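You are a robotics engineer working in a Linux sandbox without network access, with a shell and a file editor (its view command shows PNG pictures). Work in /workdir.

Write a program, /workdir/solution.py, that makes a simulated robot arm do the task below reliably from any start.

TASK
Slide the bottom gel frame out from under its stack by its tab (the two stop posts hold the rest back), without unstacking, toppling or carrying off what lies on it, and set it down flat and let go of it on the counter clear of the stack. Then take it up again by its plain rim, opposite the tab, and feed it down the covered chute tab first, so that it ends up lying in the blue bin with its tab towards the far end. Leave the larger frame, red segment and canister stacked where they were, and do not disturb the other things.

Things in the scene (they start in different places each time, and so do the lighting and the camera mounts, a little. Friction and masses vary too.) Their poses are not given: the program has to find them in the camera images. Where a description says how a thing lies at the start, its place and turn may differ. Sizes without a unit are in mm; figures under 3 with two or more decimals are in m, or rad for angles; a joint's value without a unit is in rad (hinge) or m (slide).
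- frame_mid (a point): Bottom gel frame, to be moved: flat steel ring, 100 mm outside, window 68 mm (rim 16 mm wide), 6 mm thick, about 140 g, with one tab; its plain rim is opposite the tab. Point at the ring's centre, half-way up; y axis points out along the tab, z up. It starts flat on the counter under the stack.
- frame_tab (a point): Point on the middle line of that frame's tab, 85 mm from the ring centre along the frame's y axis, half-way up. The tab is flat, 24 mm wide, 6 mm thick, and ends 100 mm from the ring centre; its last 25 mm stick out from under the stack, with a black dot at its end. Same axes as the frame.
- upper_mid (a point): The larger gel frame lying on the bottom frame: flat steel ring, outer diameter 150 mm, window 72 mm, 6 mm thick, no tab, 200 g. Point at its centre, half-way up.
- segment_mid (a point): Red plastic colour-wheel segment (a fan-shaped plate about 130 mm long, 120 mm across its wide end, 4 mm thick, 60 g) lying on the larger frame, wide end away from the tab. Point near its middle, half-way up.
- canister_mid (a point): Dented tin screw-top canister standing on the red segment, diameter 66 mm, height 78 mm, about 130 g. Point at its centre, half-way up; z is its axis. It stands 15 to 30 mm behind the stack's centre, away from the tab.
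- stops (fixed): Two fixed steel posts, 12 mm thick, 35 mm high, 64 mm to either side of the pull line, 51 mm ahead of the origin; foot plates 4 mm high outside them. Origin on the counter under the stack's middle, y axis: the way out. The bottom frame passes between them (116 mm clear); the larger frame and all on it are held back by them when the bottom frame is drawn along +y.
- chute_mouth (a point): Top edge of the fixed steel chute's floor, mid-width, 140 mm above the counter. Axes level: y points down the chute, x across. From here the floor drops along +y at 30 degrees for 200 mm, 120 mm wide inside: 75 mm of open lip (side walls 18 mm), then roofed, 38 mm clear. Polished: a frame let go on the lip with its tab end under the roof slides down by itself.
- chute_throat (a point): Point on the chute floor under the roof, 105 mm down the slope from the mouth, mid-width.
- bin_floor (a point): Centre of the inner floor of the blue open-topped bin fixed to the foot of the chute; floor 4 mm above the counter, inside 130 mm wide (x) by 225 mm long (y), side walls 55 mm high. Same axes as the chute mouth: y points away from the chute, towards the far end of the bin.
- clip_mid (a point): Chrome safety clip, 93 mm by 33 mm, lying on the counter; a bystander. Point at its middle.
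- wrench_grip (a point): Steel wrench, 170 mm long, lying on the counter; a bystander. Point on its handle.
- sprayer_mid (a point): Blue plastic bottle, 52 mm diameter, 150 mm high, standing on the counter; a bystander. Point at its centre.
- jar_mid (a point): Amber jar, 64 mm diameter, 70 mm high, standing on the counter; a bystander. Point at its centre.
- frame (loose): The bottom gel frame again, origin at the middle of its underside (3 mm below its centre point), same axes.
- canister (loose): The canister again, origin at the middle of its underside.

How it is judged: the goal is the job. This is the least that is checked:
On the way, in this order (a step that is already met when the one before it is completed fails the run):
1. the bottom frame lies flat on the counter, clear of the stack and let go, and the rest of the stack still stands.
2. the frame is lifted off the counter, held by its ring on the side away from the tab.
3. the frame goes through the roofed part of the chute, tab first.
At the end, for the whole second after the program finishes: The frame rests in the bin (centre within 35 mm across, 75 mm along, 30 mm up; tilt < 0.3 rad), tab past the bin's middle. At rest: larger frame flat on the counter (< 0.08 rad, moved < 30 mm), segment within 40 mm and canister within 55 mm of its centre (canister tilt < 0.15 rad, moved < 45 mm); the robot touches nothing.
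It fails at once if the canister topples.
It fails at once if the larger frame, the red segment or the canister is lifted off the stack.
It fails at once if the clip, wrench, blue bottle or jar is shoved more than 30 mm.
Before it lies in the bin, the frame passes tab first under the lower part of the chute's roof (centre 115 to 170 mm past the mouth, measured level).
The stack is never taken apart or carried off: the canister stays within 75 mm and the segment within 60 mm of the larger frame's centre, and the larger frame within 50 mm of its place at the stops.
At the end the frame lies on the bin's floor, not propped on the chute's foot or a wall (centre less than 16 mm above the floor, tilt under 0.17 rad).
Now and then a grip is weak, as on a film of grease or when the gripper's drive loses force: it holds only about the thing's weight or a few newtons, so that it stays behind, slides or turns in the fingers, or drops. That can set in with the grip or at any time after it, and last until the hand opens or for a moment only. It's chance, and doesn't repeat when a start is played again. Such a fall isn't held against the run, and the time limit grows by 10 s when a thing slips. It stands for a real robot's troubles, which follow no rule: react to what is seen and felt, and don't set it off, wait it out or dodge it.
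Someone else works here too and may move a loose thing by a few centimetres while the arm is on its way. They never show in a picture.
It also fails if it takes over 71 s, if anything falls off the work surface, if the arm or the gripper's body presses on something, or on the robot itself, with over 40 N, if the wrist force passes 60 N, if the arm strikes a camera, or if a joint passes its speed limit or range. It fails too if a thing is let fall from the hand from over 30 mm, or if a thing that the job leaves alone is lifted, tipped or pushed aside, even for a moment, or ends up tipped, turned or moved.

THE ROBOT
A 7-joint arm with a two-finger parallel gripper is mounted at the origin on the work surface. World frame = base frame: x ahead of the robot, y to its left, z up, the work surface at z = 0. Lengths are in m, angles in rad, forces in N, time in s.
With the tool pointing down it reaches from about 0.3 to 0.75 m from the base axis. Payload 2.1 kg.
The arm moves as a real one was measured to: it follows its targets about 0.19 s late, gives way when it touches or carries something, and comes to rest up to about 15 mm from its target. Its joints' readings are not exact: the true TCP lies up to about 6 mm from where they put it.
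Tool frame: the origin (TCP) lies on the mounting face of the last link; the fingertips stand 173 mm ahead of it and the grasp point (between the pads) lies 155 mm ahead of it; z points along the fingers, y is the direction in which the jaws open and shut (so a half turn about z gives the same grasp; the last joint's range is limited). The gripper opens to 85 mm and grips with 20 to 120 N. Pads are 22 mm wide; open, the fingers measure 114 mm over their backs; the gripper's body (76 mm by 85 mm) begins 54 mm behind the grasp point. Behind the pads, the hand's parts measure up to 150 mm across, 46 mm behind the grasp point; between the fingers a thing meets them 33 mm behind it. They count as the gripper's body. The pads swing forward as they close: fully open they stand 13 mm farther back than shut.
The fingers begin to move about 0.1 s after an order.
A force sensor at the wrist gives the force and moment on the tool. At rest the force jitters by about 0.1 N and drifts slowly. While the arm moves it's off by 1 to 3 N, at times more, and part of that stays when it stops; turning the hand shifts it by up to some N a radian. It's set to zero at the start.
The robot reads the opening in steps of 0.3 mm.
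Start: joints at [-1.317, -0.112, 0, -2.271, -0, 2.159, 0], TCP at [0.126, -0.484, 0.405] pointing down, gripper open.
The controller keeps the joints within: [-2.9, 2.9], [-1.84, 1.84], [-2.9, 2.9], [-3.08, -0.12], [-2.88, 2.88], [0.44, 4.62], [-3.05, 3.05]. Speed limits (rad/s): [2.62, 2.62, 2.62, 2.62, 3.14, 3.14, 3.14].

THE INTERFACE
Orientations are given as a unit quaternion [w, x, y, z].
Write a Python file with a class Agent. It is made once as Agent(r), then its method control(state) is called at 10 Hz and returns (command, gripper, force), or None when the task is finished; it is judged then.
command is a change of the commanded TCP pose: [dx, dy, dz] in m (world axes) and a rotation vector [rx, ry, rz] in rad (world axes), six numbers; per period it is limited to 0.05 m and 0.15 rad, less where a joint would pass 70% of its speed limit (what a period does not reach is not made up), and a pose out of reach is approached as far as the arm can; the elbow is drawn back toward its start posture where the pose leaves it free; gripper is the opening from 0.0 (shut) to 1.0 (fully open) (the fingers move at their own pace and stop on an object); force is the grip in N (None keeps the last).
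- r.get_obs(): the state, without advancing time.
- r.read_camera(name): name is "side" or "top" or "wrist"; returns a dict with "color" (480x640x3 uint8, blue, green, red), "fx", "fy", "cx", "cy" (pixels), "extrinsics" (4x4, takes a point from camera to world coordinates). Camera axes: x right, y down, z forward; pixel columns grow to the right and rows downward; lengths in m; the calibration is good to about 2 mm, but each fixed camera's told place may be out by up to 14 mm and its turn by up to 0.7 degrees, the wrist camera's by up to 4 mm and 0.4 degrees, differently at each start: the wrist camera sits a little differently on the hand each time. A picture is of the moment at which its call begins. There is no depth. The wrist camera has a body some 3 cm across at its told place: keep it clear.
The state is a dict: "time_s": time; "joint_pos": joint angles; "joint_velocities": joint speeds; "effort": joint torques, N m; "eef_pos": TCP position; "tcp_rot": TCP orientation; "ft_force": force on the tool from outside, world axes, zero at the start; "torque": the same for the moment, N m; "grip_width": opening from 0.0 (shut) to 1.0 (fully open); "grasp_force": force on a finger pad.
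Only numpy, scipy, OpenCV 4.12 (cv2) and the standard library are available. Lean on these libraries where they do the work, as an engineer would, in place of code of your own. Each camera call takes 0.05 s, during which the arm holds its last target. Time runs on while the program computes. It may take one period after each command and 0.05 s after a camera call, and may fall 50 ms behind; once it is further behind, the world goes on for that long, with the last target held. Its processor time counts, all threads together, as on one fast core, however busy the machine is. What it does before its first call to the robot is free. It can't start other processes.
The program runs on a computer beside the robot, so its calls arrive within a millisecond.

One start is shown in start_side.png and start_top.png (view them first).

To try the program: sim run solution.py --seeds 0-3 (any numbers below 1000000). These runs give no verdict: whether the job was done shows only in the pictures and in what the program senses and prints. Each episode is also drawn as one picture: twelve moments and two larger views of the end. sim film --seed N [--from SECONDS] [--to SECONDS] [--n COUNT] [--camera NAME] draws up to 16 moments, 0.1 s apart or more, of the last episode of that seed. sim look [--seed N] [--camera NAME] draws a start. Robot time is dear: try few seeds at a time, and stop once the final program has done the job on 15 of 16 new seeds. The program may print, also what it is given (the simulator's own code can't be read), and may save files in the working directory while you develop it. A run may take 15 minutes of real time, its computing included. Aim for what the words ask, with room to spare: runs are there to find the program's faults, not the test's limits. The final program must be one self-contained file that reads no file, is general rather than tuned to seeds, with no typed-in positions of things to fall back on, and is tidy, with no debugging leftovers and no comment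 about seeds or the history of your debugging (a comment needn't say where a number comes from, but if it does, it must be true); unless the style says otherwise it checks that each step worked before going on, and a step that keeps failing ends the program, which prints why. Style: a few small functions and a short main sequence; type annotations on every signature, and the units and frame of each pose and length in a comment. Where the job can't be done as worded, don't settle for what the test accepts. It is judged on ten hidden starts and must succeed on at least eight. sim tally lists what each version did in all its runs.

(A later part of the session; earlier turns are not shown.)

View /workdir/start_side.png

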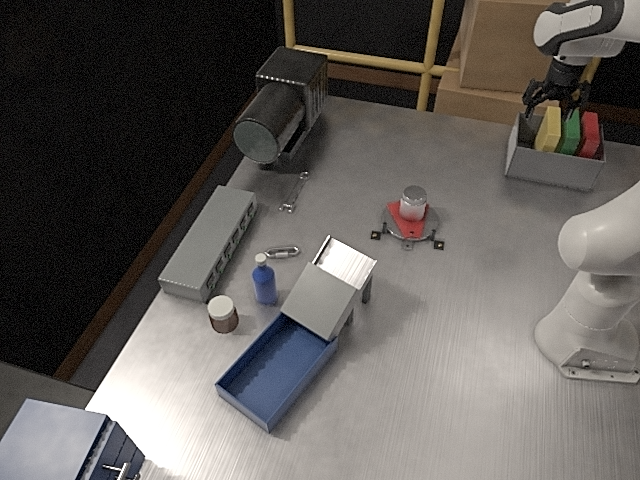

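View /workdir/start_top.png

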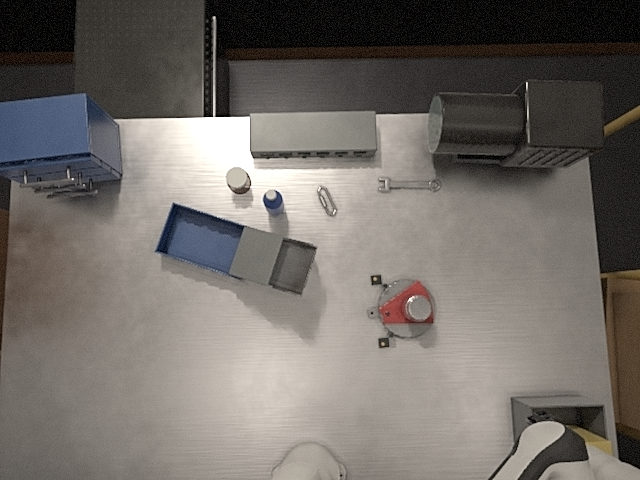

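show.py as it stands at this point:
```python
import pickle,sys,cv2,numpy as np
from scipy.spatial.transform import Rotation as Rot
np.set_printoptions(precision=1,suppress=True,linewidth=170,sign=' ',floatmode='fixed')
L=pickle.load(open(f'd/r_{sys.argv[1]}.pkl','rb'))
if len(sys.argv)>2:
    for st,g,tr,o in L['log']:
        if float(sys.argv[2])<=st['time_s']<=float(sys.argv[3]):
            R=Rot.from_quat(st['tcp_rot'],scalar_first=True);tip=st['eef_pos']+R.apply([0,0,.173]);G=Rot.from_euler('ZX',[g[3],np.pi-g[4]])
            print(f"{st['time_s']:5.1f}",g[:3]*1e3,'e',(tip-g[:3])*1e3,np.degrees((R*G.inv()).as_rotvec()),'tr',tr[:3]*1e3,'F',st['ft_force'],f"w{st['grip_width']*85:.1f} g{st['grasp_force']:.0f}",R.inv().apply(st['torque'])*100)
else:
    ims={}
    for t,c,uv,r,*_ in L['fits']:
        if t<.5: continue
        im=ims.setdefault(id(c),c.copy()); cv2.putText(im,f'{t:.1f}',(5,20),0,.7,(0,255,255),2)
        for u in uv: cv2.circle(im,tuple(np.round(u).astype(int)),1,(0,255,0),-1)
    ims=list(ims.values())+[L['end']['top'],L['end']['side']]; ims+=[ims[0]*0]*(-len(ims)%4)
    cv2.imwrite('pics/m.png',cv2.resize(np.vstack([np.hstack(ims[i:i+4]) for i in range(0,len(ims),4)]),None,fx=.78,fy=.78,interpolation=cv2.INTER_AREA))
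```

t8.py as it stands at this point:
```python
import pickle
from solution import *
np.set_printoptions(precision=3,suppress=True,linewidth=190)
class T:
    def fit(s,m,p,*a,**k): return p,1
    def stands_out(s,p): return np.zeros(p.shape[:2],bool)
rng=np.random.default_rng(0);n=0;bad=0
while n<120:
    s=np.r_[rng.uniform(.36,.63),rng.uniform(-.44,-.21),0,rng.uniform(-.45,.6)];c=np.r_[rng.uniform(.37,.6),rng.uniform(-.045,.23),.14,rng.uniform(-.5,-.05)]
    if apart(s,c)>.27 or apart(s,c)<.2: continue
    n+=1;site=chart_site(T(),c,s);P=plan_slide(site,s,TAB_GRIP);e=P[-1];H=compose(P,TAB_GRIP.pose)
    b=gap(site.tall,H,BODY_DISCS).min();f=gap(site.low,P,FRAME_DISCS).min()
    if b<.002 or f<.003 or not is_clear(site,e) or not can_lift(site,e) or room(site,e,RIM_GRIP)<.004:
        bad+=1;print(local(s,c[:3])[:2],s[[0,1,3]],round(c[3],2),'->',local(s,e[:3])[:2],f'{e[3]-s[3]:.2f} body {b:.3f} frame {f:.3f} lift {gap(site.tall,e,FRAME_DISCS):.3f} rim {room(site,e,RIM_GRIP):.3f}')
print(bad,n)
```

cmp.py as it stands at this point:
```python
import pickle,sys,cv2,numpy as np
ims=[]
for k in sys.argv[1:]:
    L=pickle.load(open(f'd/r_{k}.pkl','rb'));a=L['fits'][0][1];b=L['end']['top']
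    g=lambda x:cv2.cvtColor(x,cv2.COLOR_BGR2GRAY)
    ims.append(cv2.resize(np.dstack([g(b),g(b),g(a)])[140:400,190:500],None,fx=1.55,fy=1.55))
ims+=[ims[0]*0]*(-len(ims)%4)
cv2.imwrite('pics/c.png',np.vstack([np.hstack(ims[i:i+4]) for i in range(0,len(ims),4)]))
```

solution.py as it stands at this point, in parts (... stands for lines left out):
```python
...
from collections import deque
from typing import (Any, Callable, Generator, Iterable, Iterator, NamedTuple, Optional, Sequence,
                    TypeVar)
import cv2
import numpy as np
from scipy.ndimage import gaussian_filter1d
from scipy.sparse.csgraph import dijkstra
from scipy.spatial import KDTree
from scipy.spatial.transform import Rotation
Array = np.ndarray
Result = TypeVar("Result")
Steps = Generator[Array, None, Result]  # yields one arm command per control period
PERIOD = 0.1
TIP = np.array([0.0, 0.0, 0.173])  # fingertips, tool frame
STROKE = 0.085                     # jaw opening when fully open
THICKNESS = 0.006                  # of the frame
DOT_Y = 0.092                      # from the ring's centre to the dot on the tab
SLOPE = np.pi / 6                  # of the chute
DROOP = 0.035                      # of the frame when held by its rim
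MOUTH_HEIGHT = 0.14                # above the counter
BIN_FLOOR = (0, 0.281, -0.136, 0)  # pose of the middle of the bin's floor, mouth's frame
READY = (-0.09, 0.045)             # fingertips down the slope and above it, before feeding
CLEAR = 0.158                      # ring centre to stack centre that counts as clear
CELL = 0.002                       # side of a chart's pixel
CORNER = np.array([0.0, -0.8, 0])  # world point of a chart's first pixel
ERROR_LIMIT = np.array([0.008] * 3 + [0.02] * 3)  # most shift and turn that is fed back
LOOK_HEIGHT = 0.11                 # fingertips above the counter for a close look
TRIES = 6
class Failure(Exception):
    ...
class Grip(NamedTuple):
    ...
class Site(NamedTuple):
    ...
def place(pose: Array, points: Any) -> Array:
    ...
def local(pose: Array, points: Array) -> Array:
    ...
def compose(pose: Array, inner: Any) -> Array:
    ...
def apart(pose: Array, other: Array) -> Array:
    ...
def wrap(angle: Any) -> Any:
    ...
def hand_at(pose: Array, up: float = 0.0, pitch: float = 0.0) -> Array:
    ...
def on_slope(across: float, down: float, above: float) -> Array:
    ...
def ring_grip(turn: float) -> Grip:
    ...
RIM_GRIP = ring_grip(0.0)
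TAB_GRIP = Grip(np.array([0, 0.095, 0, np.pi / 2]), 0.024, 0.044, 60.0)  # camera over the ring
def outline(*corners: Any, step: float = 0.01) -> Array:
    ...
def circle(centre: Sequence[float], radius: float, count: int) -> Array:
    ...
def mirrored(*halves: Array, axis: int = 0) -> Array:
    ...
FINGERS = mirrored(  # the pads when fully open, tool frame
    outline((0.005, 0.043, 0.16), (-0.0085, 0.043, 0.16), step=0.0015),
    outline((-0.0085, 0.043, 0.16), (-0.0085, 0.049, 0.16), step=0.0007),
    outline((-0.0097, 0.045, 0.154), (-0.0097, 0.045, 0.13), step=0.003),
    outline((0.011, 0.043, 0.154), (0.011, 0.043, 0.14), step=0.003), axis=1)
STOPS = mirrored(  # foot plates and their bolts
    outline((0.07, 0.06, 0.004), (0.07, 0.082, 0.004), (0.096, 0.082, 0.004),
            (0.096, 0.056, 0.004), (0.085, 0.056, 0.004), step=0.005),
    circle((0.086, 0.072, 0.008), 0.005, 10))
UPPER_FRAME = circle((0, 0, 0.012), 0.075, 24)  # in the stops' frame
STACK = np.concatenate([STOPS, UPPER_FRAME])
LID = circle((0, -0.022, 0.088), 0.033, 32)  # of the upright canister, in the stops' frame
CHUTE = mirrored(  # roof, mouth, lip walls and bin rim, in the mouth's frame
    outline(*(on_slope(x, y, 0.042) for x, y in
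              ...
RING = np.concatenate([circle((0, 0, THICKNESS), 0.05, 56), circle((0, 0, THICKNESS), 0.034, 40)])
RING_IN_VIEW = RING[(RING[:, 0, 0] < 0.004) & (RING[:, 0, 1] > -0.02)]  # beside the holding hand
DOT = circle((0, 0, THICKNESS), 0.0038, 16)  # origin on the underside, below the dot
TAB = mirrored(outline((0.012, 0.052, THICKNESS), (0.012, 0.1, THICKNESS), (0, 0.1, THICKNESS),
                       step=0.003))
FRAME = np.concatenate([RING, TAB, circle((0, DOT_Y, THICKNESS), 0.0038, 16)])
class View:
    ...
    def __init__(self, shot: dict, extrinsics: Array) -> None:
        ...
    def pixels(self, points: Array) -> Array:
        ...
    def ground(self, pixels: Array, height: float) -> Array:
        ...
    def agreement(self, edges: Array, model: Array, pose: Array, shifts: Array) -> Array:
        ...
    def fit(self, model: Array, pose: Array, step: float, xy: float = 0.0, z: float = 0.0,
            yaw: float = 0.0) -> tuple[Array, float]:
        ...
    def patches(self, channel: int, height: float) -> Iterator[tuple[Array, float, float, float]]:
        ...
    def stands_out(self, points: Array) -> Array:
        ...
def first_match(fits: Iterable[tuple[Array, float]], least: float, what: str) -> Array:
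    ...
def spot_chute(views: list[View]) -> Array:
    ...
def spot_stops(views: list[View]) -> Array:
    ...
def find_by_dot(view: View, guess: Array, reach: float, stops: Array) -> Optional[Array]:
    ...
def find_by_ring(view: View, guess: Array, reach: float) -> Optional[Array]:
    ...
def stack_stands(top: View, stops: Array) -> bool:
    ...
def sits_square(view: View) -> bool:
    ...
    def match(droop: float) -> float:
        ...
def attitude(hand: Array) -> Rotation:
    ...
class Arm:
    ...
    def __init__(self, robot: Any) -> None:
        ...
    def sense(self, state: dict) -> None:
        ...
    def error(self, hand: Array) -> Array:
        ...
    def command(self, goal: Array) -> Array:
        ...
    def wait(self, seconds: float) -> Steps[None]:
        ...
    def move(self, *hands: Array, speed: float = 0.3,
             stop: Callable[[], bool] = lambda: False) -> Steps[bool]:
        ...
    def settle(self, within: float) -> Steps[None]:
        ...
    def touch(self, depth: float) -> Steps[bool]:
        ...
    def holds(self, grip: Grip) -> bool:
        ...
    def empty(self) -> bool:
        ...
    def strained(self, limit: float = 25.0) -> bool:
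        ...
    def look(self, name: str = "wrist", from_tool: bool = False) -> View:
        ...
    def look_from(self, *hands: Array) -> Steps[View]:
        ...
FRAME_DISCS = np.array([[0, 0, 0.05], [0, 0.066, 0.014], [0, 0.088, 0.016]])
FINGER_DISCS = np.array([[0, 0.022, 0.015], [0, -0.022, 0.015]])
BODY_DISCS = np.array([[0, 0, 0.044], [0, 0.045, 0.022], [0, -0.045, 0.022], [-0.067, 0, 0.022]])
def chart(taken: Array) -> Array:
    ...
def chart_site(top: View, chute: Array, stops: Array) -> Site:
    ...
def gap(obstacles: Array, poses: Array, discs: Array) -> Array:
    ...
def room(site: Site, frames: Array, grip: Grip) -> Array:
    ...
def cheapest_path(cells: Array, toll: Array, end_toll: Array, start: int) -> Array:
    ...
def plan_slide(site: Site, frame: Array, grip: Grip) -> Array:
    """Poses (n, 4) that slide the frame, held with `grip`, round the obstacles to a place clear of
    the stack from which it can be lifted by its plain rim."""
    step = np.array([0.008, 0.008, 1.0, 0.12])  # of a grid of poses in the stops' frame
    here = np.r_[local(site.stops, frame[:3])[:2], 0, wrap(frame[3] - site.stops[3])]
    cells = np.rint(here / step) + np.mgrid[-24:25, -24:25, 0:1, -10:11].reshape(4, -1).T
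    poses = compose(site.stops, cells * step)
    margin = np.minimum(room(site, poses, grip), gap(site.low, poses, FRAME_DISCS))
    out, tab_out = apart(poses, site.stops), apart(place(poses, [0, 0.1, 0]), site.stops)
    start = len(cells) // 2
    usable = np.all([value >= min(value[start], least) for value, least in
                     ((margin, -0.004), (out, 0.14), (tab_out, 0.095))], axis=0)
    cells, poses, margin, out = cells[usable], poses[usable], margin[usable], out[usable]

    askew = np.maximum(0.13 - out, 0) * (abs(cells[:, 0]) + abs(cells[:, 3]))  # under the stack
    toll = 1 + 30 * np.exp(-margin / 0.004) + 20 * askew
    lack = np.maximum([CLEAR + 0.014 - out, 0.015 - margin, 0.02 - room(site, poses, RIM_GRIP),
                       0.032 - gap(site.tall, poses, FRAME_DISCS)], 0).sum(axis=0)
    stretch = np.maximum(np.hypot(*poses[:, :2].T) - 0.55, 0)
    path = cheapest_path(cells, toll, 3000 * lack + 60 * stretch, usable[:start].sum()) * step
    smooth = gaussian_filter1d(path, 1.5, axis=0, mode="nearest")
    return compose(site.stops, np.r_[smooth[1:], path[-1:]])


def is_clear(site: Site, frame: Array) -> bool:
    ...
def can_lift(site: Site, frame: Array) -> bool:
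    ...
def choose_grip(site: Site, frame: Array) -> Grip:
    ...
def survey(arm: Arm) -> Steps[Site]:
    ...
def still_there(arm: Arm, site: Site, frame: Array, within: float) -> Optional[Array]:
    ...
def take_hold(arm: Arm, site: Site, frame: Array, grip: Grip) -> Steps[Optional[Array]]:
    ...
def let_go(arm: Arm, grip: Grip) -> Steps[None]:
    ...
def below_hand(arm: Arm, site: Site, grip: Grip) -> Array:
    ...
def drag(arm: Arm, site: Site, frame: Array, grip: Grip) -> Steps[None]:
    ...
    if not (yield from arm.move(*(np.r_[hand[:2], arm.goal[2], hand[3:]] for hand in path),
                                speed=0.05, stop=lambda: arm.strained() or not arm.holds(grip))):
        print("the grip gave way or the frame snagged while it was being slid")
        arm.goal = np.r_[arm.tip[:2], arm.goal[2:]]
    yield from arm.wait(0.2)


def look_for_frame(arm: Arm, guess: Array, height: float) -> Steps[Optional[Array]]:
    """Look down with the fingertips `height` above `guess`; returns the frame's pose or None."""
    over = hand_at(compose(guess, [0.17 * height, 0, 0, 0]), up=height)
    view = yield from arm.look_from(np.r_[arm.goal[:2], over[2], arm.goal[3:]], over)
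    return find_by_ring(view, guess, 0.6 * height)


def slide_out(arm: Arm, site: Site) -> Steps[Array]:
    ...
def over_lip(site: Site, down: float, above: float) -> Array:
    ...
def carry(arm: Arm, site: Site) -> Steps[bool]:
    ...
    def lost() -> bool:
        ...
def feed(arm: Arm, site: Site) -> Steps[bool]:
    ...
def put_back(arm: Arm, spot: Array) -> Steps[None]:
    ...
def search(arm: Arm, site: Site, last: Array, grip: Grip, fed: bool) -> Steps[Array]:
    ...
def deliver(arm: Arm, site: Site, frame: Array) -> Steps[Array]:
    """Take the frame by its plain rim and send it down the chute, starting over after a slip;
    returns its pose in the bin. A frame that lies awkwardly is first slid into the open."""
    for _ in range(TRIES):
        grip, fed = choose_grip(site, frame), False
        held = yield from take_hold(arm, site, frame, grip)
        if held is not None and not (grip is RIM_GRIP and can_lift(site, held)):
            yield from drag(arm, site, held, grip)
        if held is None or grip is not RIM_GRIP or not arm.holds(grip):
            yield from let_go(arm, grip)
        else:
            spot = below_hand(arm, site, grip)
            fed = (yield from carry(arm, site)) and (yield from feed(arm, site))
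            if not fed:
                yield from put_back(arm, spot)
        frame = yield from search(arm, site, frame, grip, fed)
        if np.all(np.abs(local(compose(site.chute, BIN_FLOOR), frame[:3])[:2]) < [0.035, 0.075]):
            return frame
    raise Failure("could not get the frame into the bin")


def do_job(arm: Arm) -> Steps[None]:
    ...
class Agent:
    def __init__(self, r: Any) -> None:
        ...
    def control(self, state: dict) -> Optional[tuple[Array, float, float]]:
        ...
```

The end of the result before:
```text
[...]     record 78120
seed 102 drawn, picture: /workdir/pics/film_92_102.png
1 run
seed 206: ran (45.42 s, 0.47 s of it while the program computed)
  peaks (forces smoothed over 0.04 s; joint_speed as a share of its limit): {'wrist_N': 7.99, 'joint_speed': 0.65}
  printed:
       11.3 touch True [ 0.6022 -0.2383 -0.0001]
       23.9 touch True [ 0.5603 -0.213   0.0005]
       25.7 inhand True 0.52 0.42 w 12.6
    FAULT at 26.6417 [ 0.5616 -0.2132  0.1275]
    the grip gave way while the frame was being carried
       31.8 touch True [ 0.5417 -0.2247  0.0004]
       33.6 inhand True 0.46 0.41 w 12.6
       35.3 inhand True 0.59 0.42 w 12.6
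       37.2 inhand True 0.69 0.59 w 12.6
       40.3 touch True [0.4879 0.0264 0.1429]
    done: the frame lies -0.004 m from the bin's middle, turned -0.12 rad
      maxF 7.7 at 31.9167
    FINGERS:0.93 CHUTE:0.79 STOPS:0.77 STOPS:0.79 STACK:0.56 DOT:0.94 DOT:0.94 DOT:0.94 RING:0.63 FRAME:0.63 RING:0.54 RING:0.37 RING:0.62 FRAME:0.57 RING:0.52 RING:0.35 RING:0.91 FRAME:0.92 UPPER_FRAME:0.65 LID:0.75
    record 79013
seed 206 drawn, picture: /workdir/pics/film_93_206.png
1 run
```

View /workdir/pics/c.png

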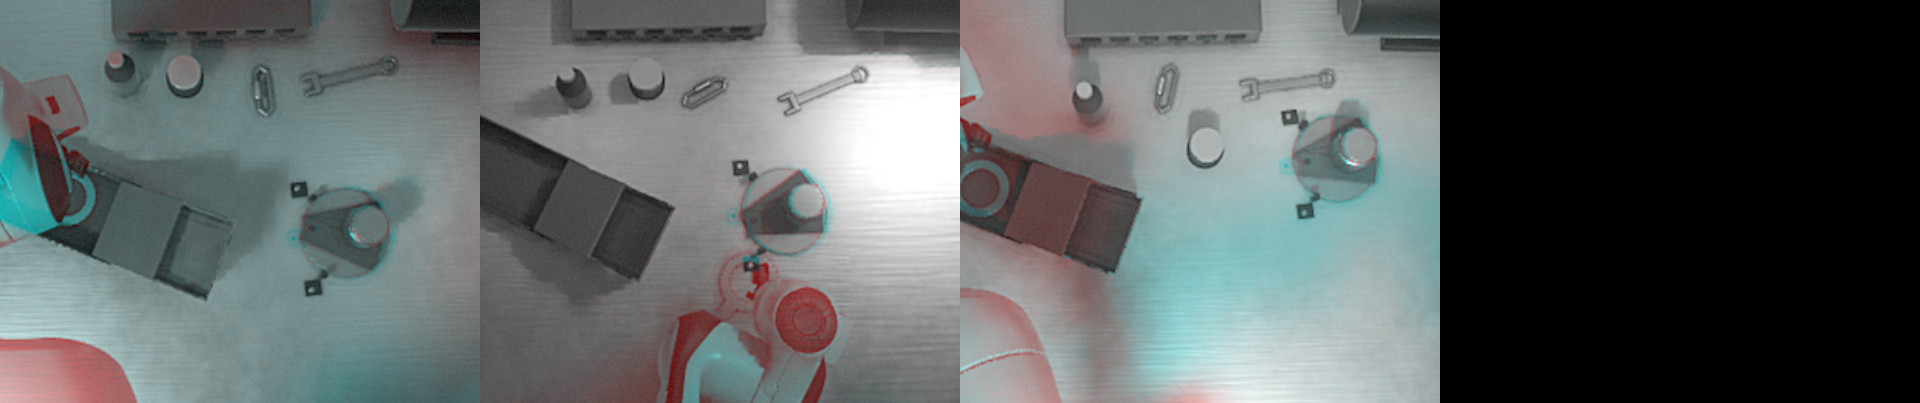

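```bash
cd /workdir && python show.py 78120 >/dev/null; python show.py 78120 33.5 37.5
```

View /workdir/pics/m.png

```text
 33.6 [ 359.4 -177.4   -0.8] e [-0.7  0.6  1.9] [ 0.2 -0.0 -0.1] tr [ 4.4  0.0 -2.7] F [-0.1 -0.0  0.1] w40.1 g0 [ 1.1 -1.7 -0.2]
 33.7 [ 359.4 -177.4   -2.0] e [ 0.1  0.3  2.4] [ 0.2 -0.1 -0.1] tr [ 4.6 -0.1 -2.6] F [-0.2 -0.1 -0.3] w40.1 g0 [ 2.1 -1.3  0.1]
 33.8 [ 359.4 -177.4   -3.2] e [ 0.5  0.2  2.9] [ 0.1 -0.1  0.0] tr [ 4.6 -0.2 -2.6] F [-1.8  0.4  5.3] w40.1 g3 [-35.0 -37.4   2.3]
 33.9 [ 359.4 -177.4    1.0] e [ 0.5  0.2 -1.3] [ 0.1 -0.1  0.1] tr [ 4.5 -0.2 -2.6] F [-2.7  1.1  6.4] w40.1 g3 [-49.2 -71.4   6.2]
 34.0 [ 359.4 -177.4    2.2] e [ 0.5  0.2 -2.5] [ 0.1 -0.1  0.1] tr [ 4.4 -0.2 -2.6] F [-2.7  1.1  5.5] w40.1 g3 [-49.3 -71.0   6.0]
 34.1 [ 359.4 -177.4    2.2] e [ 0.5  0.2 -2.5] [ 0.1 -0.1  0.1] tr [ 4.3 -0.3 -2.5] F [-2.6  0.9  4.9] w40.1 g3 [-47.2 -67.3   6.1]
 34.2 [ 359.4 -177.4    2.2] e [ 0.4 -2.2 -1.3] [-0.1 -0.2 -0.1] tr [ 4.2 -0.3 -2.3] F [-11.2  -2.7  21.2] w27.0 g11 [-336.6 -133.3    0.8]
 34.3 [ 359.4 -177.4    2.2] e [ 0.7 -3.6 -0.5] [-0.2 -0.3 -0.1] tr [ 4.1  0.1 -2.1] F [-3.1  0.9  6.7] w12.9 g65 [-46.4 -95.8 -15.3]
 34.4 [ 359.4 -177.4    2.2] e [ 1.1 -3.0 -0.4] [-0.2 -0.3 -0.0] tr [ 3.9  0.9 -2.0] F [-0.1 -0.3 -0.6] w12.9 g61 [-16.8   3.6  -1.3]
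 34.5 [ 359.4 -177.4    2.2] e [ 1.7 -1.9 -0.4] [-0.2 -0.3  0.2] tr [ 3.7  1.5 -1.9] F [-0.2 -0.2 -0.6] w12.9 g61 [-13.6   2.3  -1.1]
 34.6 [ 359.4 -177.4    2.2] e [ 2.1 -1.0 -0.4] [-0.2 -0.3  0.2] tr [ 3.4  1.8 -1.8] F [-0.3 -0.5 -0.6] w12.9 g61 [-12.9   2.4   0.5]
 34.7 [ 360.5 -177.8    2.2] e [ 1.2 -0.2 -0.4] [-0.2 -0.3  0.8] tr [ 2.9  2.0 -1.7] F [-0.0 -0.3 -0.6] w12.9 g61 [-11.1   3.0   0.1]
 34.8 [ 361.6 -178.3    2.2] e [ 0.1  0.3 -0.4] [-0.2 -0.3  1.1] tr [ 2.5  2.2 -1.6] F [ 0.3 -0.2 -0.7] w12.9 g61 [-0.5  5.6  0.2]
 34.9 [ 361.6 -178.3    2.2] e [ 0.1  0.3 -0.4] [-0.2 -0.3  0.6] tr [ 2.1  2.3 -1.5] F [ 0.4  0.1 -1.1] w12.9 g61 [-0.3  4.3 -1.6]
 35.0 [ 361.6 -178.3    2.2] e [ 0.1  0.3 -0.4] [-0.2 -0.3  0.4] tr [ 1.9  2.3 -1.5] F [-0.1  0.0 -0.8] w12.9 g61 [ 1.3  4.2 -0.8]
 35.1 [ 361.6 -178.3    2.2] e [ 0.0  0.3 -0.4] [-0.2 -0.3  0.3] tr [ 1.8  2.3 -1.4] F [ 0.4  0.1 -0.9] w12.9 g61 [ 0.9  3.3 -0.6]
 35.2 [ 361.6 -178.3    2.2] e [ 0.0  0.3 -0.4] [-0.2 -0.3  0.2] tr [ 1.8  2.2 -1.3] F [-0.2  0.2 -0.2] w26.4 g0 [ 0.8 -4.0  0.0]
 35.3 [ 361.6 -178.3    2.2] e [ 0.0  0.3 -0.4] [-0.2 -0.3  0.1] tr [ 1.8  2.2 -1.2] F [-0.1 -0.0  0.1] w39.5 g0 [ 1.4 -1.4 -1.1]
 35.4 [ 361.6 -178.3    2.2] e [ 0.0  0.3 -0.4] [-0.2 -0.3  0.1] tr [ 1.8  2.1 -1.1] F [-0.2  0.1 -0.2] w40.1 g0 [ 1.5 -3.1  0.3]
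 35.5 [ 361.6 -178.3    4.4] e [ 0.1  0.3 -2.6] [-0.2 -0.3  0.1] tr [ 1.8  2.0 -1.0] F [-0.1  0.0 -0.0] w40.1 g0 [ 0.7 -1.2 -0.9]
 35.6 [ 361.6 -178.3   10.8] e [ 0.1  0.3 -9.0] [-0.2 -0.3  0.1] tr [ 1.8  2.0 -0.9] F [-0.0  0.1 -0.1] w40.1 g0 [ 0.1 -2.9 -0.7]
 35.7 [ 361.6 -178.3   20.8] e [ -0.2   0.4 -18.8] [-0.1 -0.2  0.1] tr [ 1.7  1.9 -0.7] F [ 0.1 -0.2 -0.8] w40.1 g0 [ 0.9 -1.8  0.5]
 35.8 [ 361.6 -178.3   33.7] e [ -0.6   0.6 -29.0] [-0.0  0.0  0.1] tr [ 1.8  1.8  0.0] F [ 0.1 -0.2 -1.3] w40.1 g0 [ 1.4 -3.4 -0.1]
 35.9 [ 361.6 -178.3   48.4] e [  0.0   0.3 -35.9] [ 0.1  0.3  0.1] tr [ 1.9  1.7  1.5] F [-0.2 -0.0 -1.0] w40.1 g0 [ 1.6 -1.9  0.5]
 36.0 [ 361.6 -178.3   63.8] e [  1.8  -0.7 -37.8] [ 0.1  0.3  0.1] tr [ 1.9  1.7  3.1] F [ 0.1  0.6 -0.8] w40.1 g0 [ 2.7 -1.3  0.3]
 36.1 [ 361.6 -178.3   78.5] e [  4.0  -1.8 -34.8] [ 0.0  0.2  0.1] tr [ 1.5  1.8  4.7] F [-1.8  0.5  0.1] w40.1 g0 [ 1.4  1.1  0.1]
 36.2 [ 361.6 -178.3   91.4] e [  5.0  -2.4 -28.6] [-0.1  0.0  0.1] tr [ 0.7  2.2  5.9] F [-0.3  0.3  0.2] w40.1 g0 [ 3.8 -0.1  0.3]
 36.3 [ 361.6 -178.3  101.4] e [  4.9  -2.4 -20.5] [-0.2 -0.2  0.1] tr [-0.3  2.6  6.2] F [-0.7  0.1  0.5] w40.1 g0 [ 1.7 -0.3  0.2]
 36.4 [ 361.6 -178.3  107.8] e [  4.0  -2.0 -11.9] [-0.2 -0.3  0.0] tr [-1.3  3.1  5.7] F [ 0.6 -0.5  1.7] w40.1 g0 [ 0.9 -2.1 -0.4]
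 36.5 [ 361.6 -178.3  110.0] e [ 2.6 -1.3 -3.9] [-0.2 -0.3  0.0] tr [-2.1  3.5  4.8] F [ 0.3 -0.2  0.8] w40.1 g0 [ 2.0 -1.2  0.5]
 36.6 [ 361.6 -178.3  110.0] e [ 1.0 -0.5  0.9] [-0.3 -0.3  0.0] tr [-2.6  3.8  3.7] F [ 0.6 -0.8  0.4] w40.1 g0 [ 0.6 -2.2  0.4]
 36.7 [ 361.6 -178.3  110.0] e [-0.6  0.3  1.3] [-0.2 -0.2  0.0] tr [-2.8  3.9  2.9] F [-0.5 -0.3  0.6] w40.1 g0 [ 1.6 -2.1 -0.5]
 36.9 [ 361.4 -178.4  110.0] e [-2.3  1.3 -0.1] [-0.1 -0.1  0.6] tr [-2.7  3.8  2.5] F [-0.1 -0.3 -0.3] w40.1 g0 [ 0.6 -2.9 -0.1]
 37.0 [ 360.8 -178.6  110.0] e [-1.8  1.6 -0.3] [-0.1 -0.0  1.9] tr [-2.2  3.6  2.6] F [-0.2 -0.1  0.2] w40.1 g0 [ 1.2 -0.7  0.8]
 37.1 [ 359.9 -178.9  110.0] e [-0.9  1.9 -0.3] [-0.1 -0.0  3.4] tr [-1.6  3.3  2.6] F [-0.0 -0.1 -0.2] w40.1 g0 [ 0.2 -0.9  0.5]
 37.2 [ 359.1 -179.2  104.4] e [-0.1  2.2  5.2] [-0.1 -0.0  3.9] tr [-1.2  3.0  2.7] F [-0.2 -0.4 -0.3] w40.1 g0 [ 1.6 -0.6  0.3]
 37.3 [ 359.1 -179.2   85.4] e [-0.2  2.3 24.1] [-0.1 -0.0  2.2] tr [-0.8  2.7  2.7] F [ 0.5  0.6 -0.1] w40.1 g0 [ 2.1  1.6 -0.3]
 37.4 [ 359.1 -179.2   67.5] e [-1.9  3.1 38.0] [ 0.1  0.3  1.2] tr [-0.6  2.3  2.5] F [ 0.0  0.6  0.9] w40.1 g0 [ 1.1 -1.4 -1.0]
 37.5 [ 359.1 -179.2   52.8] e [-2.8  3.6 41.5] [ 0.1  0.3  0.7] tr [-0.2  1.7  1.4] F [-0.1  0.3  2.8] w40.1 g0 [ 0.8 -0.9 -0.1]
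```

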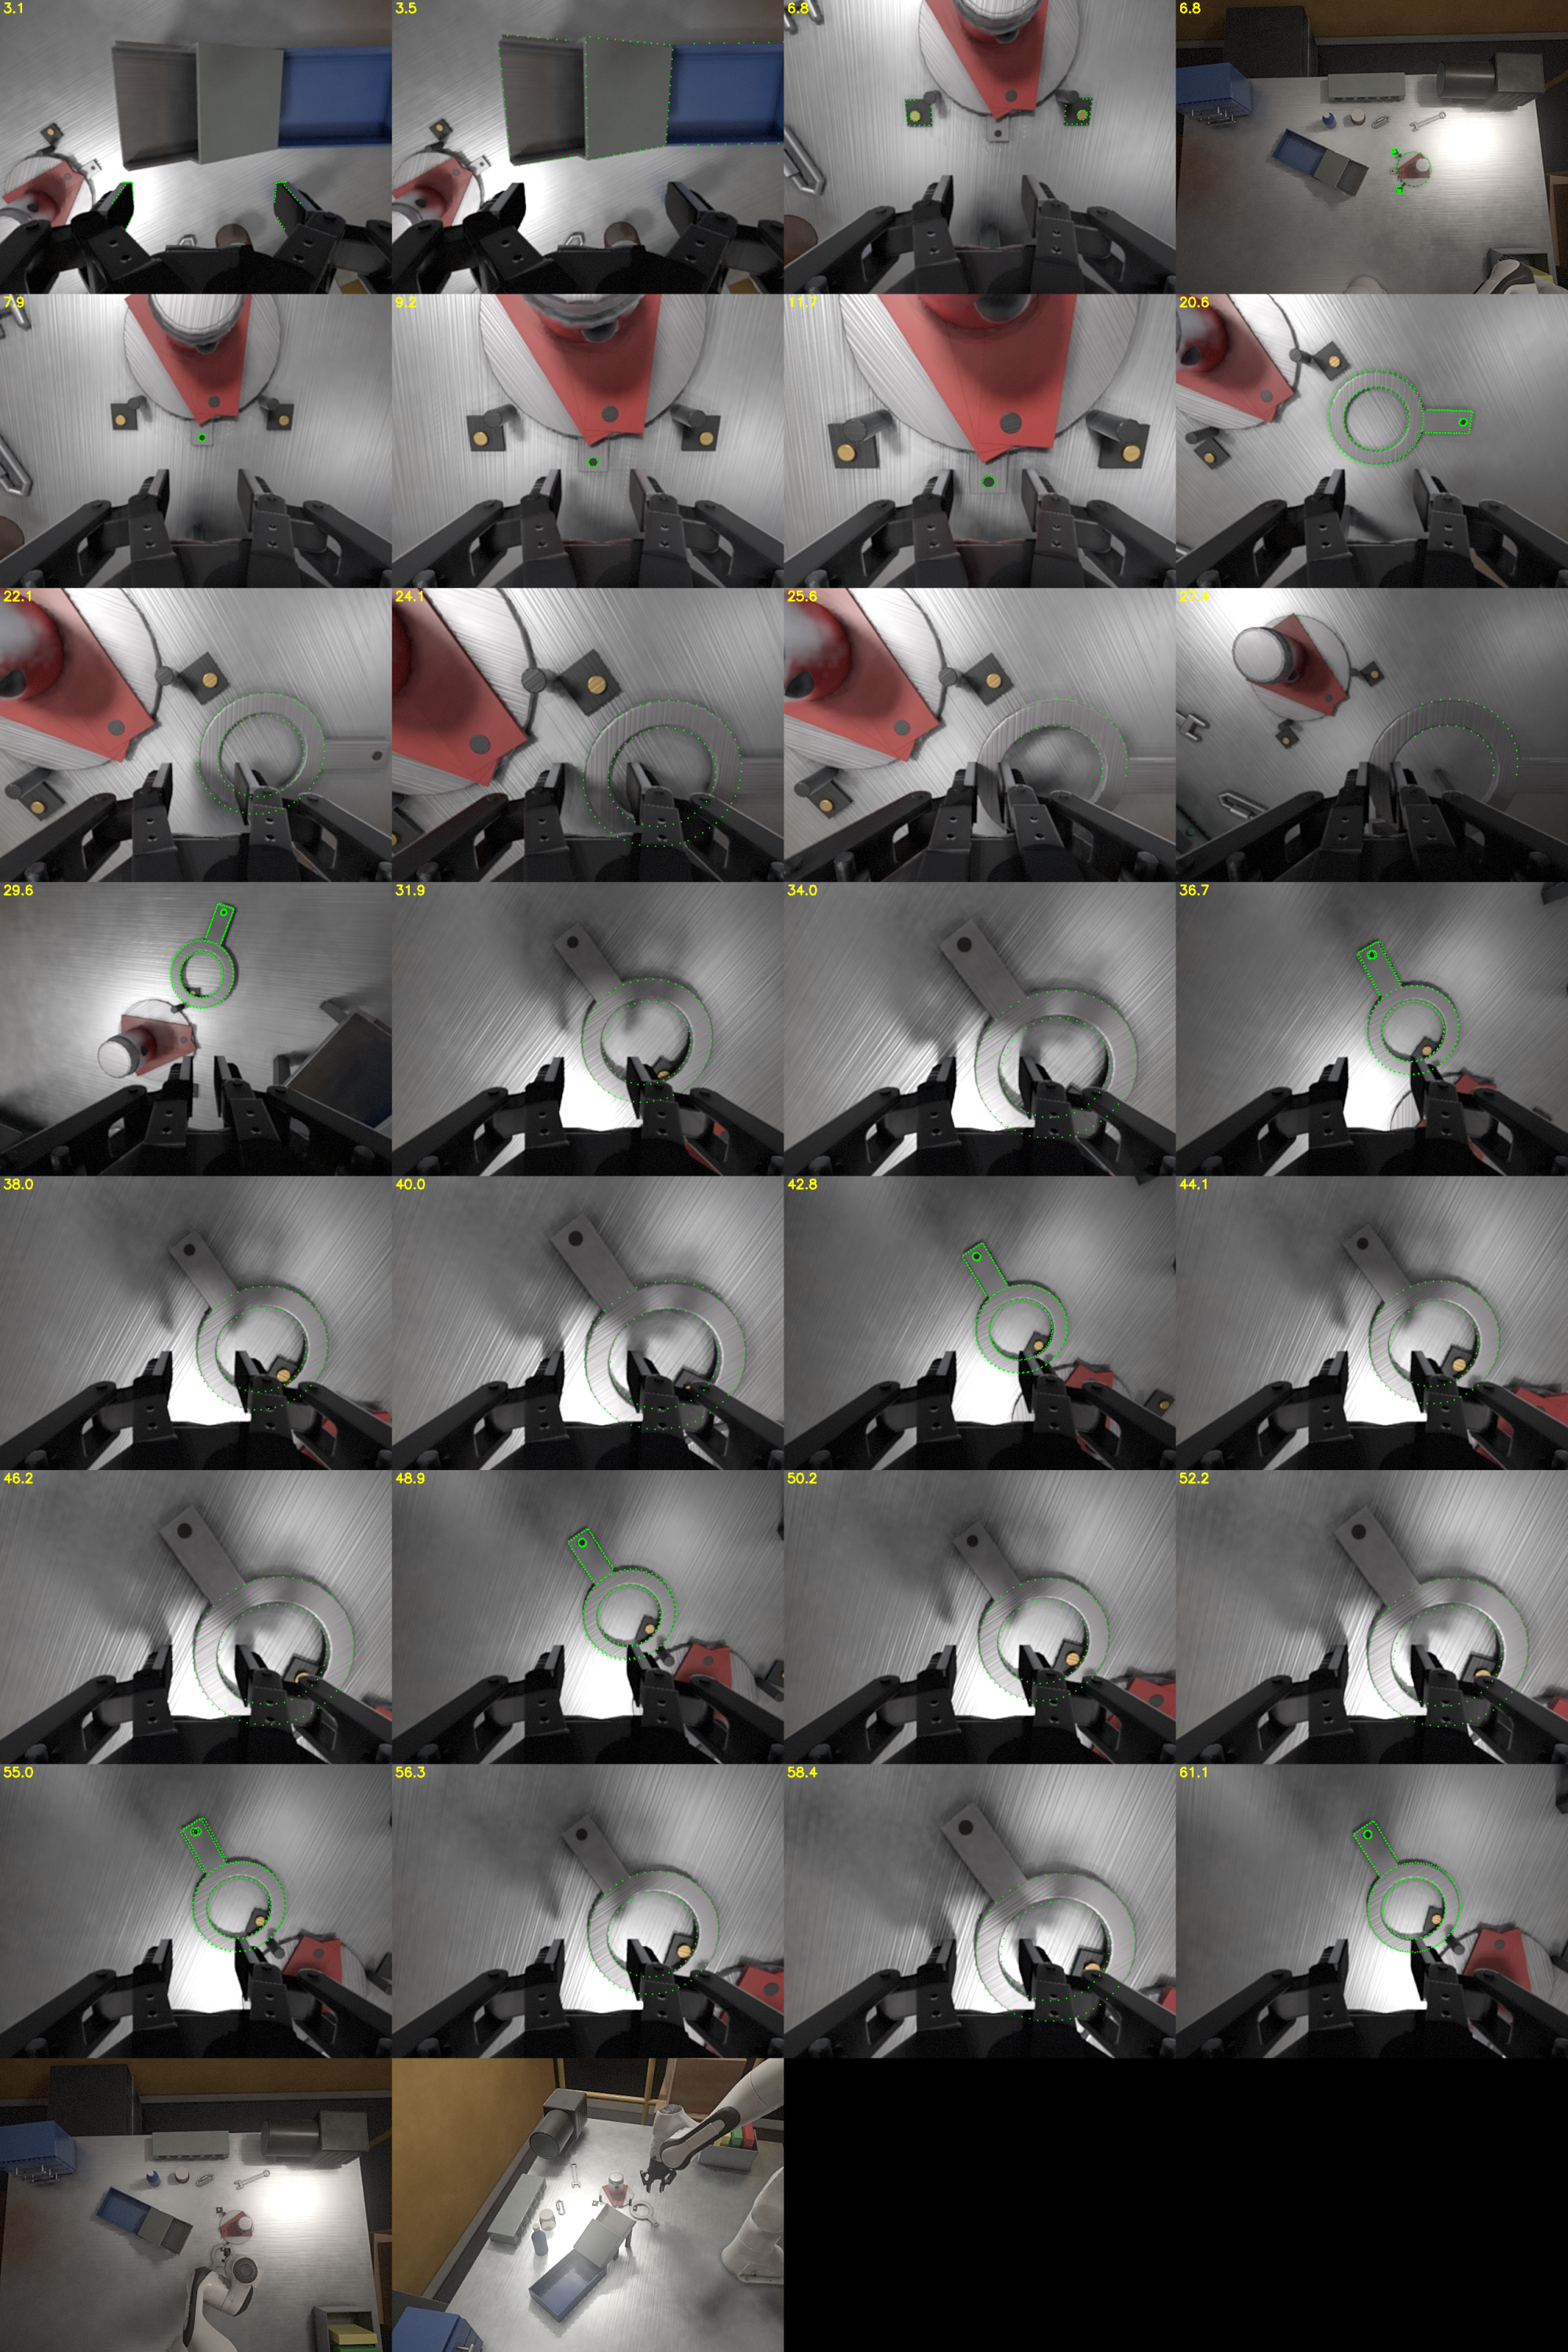

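```bash
cd /workdir && python - <<'EOF'
s=open('solution.py').read()
def rep(a,b,n=1):
    global s
    assert s.count(a)==n,(a,s.count(a)); s=s.replace(a,b)
rep("30 * np.exp(-margin / 0.004)","30 * np.exp(-np.maximum(margin, -0.003) / 0.004)")
rep('''    stretch = np.maximum(np.hypot(*poses[:, :2].T) - 0.55, 0)
    path = cheapest_path(cells, toll, 3000 * lack + 60 * stretch, usable[:start].sum()) * step
''','''    stretch = np.maximum(np.hypot(*poses[:, :2].T) - 0.55, 0)
    end_toll = 3000 * lack * (1 + lack / 0.01) + 60 * stretch
    path = cheapest_path(cells, toll, end_toll, usable[:start].sum()) * step
''')
a=s.index('def drag(');b=s.index('def look_for_frame')
s=s[:a]+'''def drag(arm: Arm, site: Site, frame: Array, grip: Grip, hop: float = 0.0) -> Steps[None]:
    """Slide the held frame into the open, `hop` above the counter, as far as the grip lasts."""
    path = np.array([arm.goal, *map(hand_at, compose(plan_slide(site, frame, grip), grip.pose))])
    path[:, 2] = arm.goal[2]
    if not (yield from arm.move(*(path + [0, 0, hop, 0, 0]), path[-1], speed=0.05,
                                stop=lambda: arm.strained() or not arm.holds(grip))):
        print("the grip gave way or the frame snagged while it was being slid")
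        arm.goal = np.r_[arm.tip[:2], arm.goal[2:]]
    yield from arm.wait(0.2)


'''+s[b:]
rep("yield from drag(arm, site, held, grip)","yield from drag(arm, site, held, grip, hop=0.012)  # enough to pass over a foot plate")
open('solution.py','w').write(s)
EOF
python t7.py > o2.txt; python - <<'EOF'
import re,numpy as np
R=np.array([[float(re.search(k+r' (-?[\d.]+)',l).group(1)) for k in('out','body','frame','rim','lift','len')] for l in open('/workdir/o2.txt')]);print(R.min(0),R.max(0))
EOF
python t8.py
cat > t10.py <<'EOF'
import pickle
from solution import *
np.set_printoptions(precision=3,suppress=True,linewidth=190)
rng=np.random.default_rng(1);from collections import Counter;C=Counter()
for i,(fn,c,s) in enumerate(pickle.load(open('d/lay.pkl','rb'))):
    d=pickle.load(open(fn,'rb'));V=View(d['top'],d['top']['extrinsics']);site=chart_site(V,c,s);e=plan_slide(site,s,TAB_GRIP)[-1];lip=compose(c,[0,-.03,-.14,0])
    for k in range(6):
        u=rng.uniform();f=e*u+lip*(1-u)+rng.normal(size=4)*[.04,.04,0,.8]
        if apart(f,s)<.128 or apart(place(f,[0,.1,0]),s)<.08: C['on stack']+=1;continue
        if abs(local(c,f[:3])[0])<.08 and local(c,f[:3])[1]>.02: C['under chute']+=1;continue
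        f0=f
        try:
            for n in range(4):
                g=choose_grip(site,f)
                if g is RIM_GRIP and can_lift(site,f): C[n]+=1;break
                f=plan_slide(site,f,g)[-1]
                if g is RIM_GRIP and can_lift(site,f): C[n+.5]+=1;break
            else: C['stuck']+=1;print(i,local(c,f0[:3]),local(s,f0[:3]),f0[3],f-f0)
        except Failure: C['nofit']+=1;print('nofit',i,local(c,f0[:3]),f0[3]-c[3])
print(C)
EOF
python t10.py
```

```text
[0.168 0.005 0.005 0.021 0.034 0.141] [0.176 0.192 0.008 0.058 0.211 0.228]
[0.027 0.198] [ 0.378 -0.229  0.072] -0.28 -> [-0.008  0.144] 0.84 body -0.004 frame 0.008 lift 0.012 rim 0.022
[0.14 0.15] [ 0.361 -0.221  0.527] -0.25 -> [-0.04   0.136] -0.96 body 0.008 frame 0.006 lift 0.044 rim -0.001
2 120
nofit 13 [ 0.027 -0.009 -0.14 ] -0.525688839865561
nofit 15 [ 0.028 -0.016 -0.14 ] 1.0839797760855632
nofit 16 [ 0.007  0.012 -0.14 ] 2.0480958679907655
nofit 18 [ 0.04  -0.018 -0.14 ] 0.27888338836913695
nofit 18 [ 0.044 -0.013 -0.14 ] -1.0159057682442094
nofit 28 [-0.009  0.003 -0.14 ] -0.29169723260306996
nofit 29 [ 0.029  0.02  -0.14 ] -0.7469257773702731
nofit 29 [ 0.071 -0.01  -0.14 ] -1.6800451114101524
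nofit 30 [-0.048  0.01  -0.14 ] 1.5877081316415158
nofit 36 [ 0.058 -0.09  -0.14 ] 1.297401255319684
nofit 40 [-0.025 -0.009 -0.14 ] 1.0048950195550135
nofit 40 [ 0.022 -0.003 -0.14 ] 0.4458483672540199
nofit 42 [ 0.063  0.017 -0.14 ] 1.440051118360734
nofit 43 [-0.023 -0.015 -0.14 ] 0.18915160836361267
nofit 46 [ 0.055  0.013 -0.14 ] 1.0917513383308868
nofit 46 [ 0.065 -0.007 -0.14 ] 0.8855422944516858
nofit 47 [-0.005  0.017 -0.14 ] 0.7166271933807391
nofit 48 [ 0.068  0.009 -0.14 ] 0.34485112677471275
nofit 49 [ 0.028 -0.006 -0.14 ] -0.6606018376495659
nofit 49 [-0.054  0.006 -0.14 ] -1.6338161197153778
Counter({0: 168, 0.5: 81, 1: 24, 'nofit': 20, 'on stack': 5, 'under chute': 2})
```

```bash
cd /workdir && mk(){ (cat solution.py hooks.py; sed "s/COND/$2/;s/DUR/$3/;s/GAP/$4/" fault.py) > $1; }
mk fb.py "w<.018 and a.goal[4]>.3" 0.4 0.005
mk fd.py "w<.018 and a.goal[4]>.48 and a.tip[2]<.19" 0.4 0.005
(sim run fb.py --seeds 102; sim run fd.py --seeds 207) | tee o.txt;  python cmp.py $(grep -o 'record [0-9]*' o.txt | cut -d' ' -f2)
```

View /workdir/pics/c.png

```text
seed 102: ran (69.44 s, 0.54 s of it while the program computed)
  peaks (forces smoothed over 0.04 s; joint_speed as a share of its limit): {'wrist_N': 13.36, 'joint_speed': 0.57}
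  printed:
       11.6 touch True [ 0.5057 -0.1344 -0.0005]
       24.4 touch True [ 0.4521 -0.1123  0.    ]
       26.1 inhand True 0.53 0.39 w 12.6
       27.9 inhand True 0.56 0.44 w 12.6
    FAULT at 28.95 [ 0.4469 -0.0882  0.2236]
    the grip gave way while the frame was being carried
       36.3 touch True [ 0.3751 -0.1103 -0.0001]
       42.5 touch True [ 0.3023 -0.1364 -0.0009]
       54.6 touch True [ 0.4018 -0.0931 -0.0001]
       56.4 inhand True 0.66 0.54 w 12.6
       58.1 inhand True 0.76 0.5 w 12.6
       61.3 inhand True 0.77 0.62 w 12.6
       64.3 touch True [ 0.4628 -0.008   0.1417]
    done: the frame lies -0.014 m from the bin's middle, turned +0.30 rad
      maxF 9.7 at 54.7333
    FINGERS:0.93 CHUTE:0.79 STOPS:0.90 STOPS:0.90 STACK:0.59 DOT:0.95 DOT:0.97 DOT:0.96 RING:0.65 FRAME:0.64 RING:0.41 RING:0.39 RING:0.67 FRAME:0.68 RING:0.55 RING:0.44 RING:0.55 FRAME:0.64 RING:0.42 RING:0.33 RING:0.67 FRAME:0.67 RING:0.48 RING:0.40 RING:0.91 FRAME:0.92 UPPER_FRAME:0.62 LID:0.59
    record 81375
seed 102 drawn, picture: /workdir/pics/film_94_102.png
1 run
seed 207: ran (42.21 s, 0.61 s of it while the program computed)
  peaks (forces smoothed over 0.04 s; joint_speed as a share of its limit): {'wrist_N': 16.06, 'joint_speed': 0.47}
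  printed:
       11.4 touch True [ 0.588  -0.1794 -0.0003]
    the grip gave way or the frame snagged while it was being slid
       18.2 touch True [ 0.5893 -0.1796 -0.0003]
       30.5 touch True [ 0.4723 -0.1709 -0.0001]
       32.2 inhand True 0.75 0.6 w 12.6
       34.0 inhand True 0.8 0.59 w 12.6
       35.2 inhand True 0.81 0.65 w 12.6
    FAULT at 36.175 [ 0.4238 -0.0982  0.1849]
    done: the frame lies -0.031 m from the bin's middle, turned -0.02 rad
      maxF 11.8 at 30.475
    FINGERS:0.94 CHUTE:0.72 STOPS:0.87 STOPS:0.88 STACK:0.61 DOT:0.96 DOT:0.97 DOT:0.97 DOT:0.96 DOT:0.97 DOT:0.97 RING:0.65 FRAME:0.61 RING:0.52 RING:0.39 RING:0.92 FRAME:0.93 UPPER_FRAME:0.58 LID:0.68
    record 82152
seed 207 drawn, picture: /workdir/pics/film_95_207.png
1 run
```

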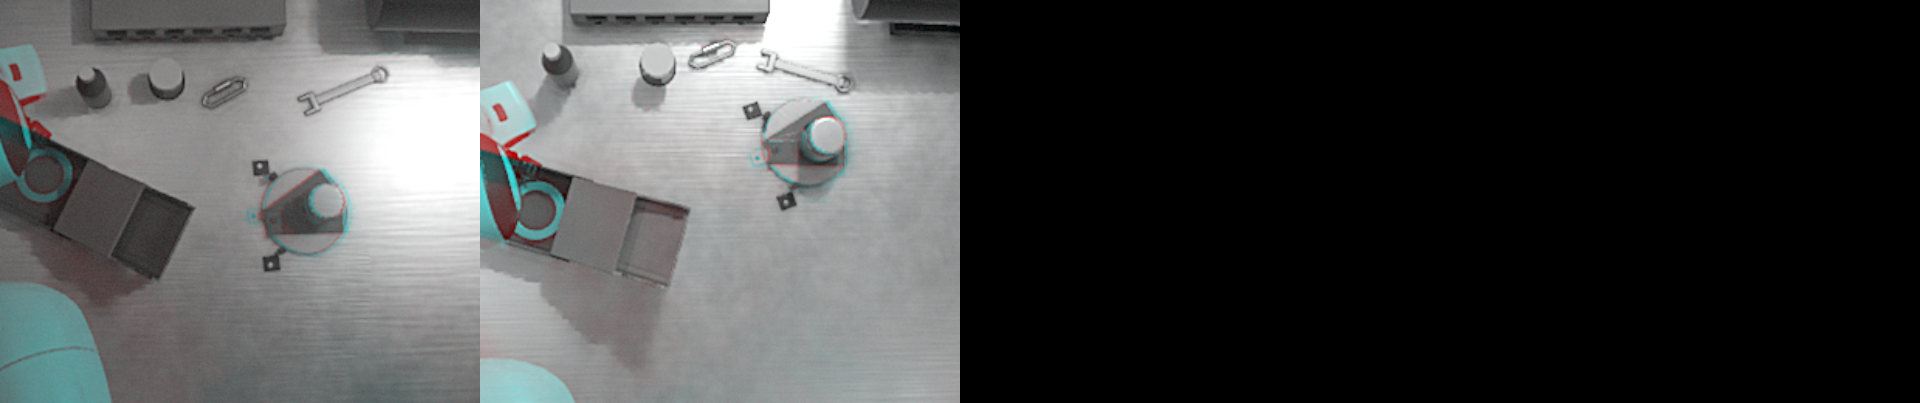

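```bash
cd /workdir && python - <<'EOF'
import pickle,numpy as np
np.set_printoptions(precision=3,suppress=True,linewidth=190)
L=pickle.load(open('d/r_81375.pkl','rb'))
print([(round(f[0],1),f[3][0]) for f in L['fits'] if f[6]=='FRAME'])
for st,g,_,o in L['log'][::6]:
    if 28<st['time_s']<56: print(round(st['time_s'],1),g,round(st['grip_width']*85),st['joint_pos'][[0,2,6]])
EOF
```

```text
Traceback (most recent call last):
  File "<stdin>", line 4, in <module>
IndexError: tuple index out of range
```

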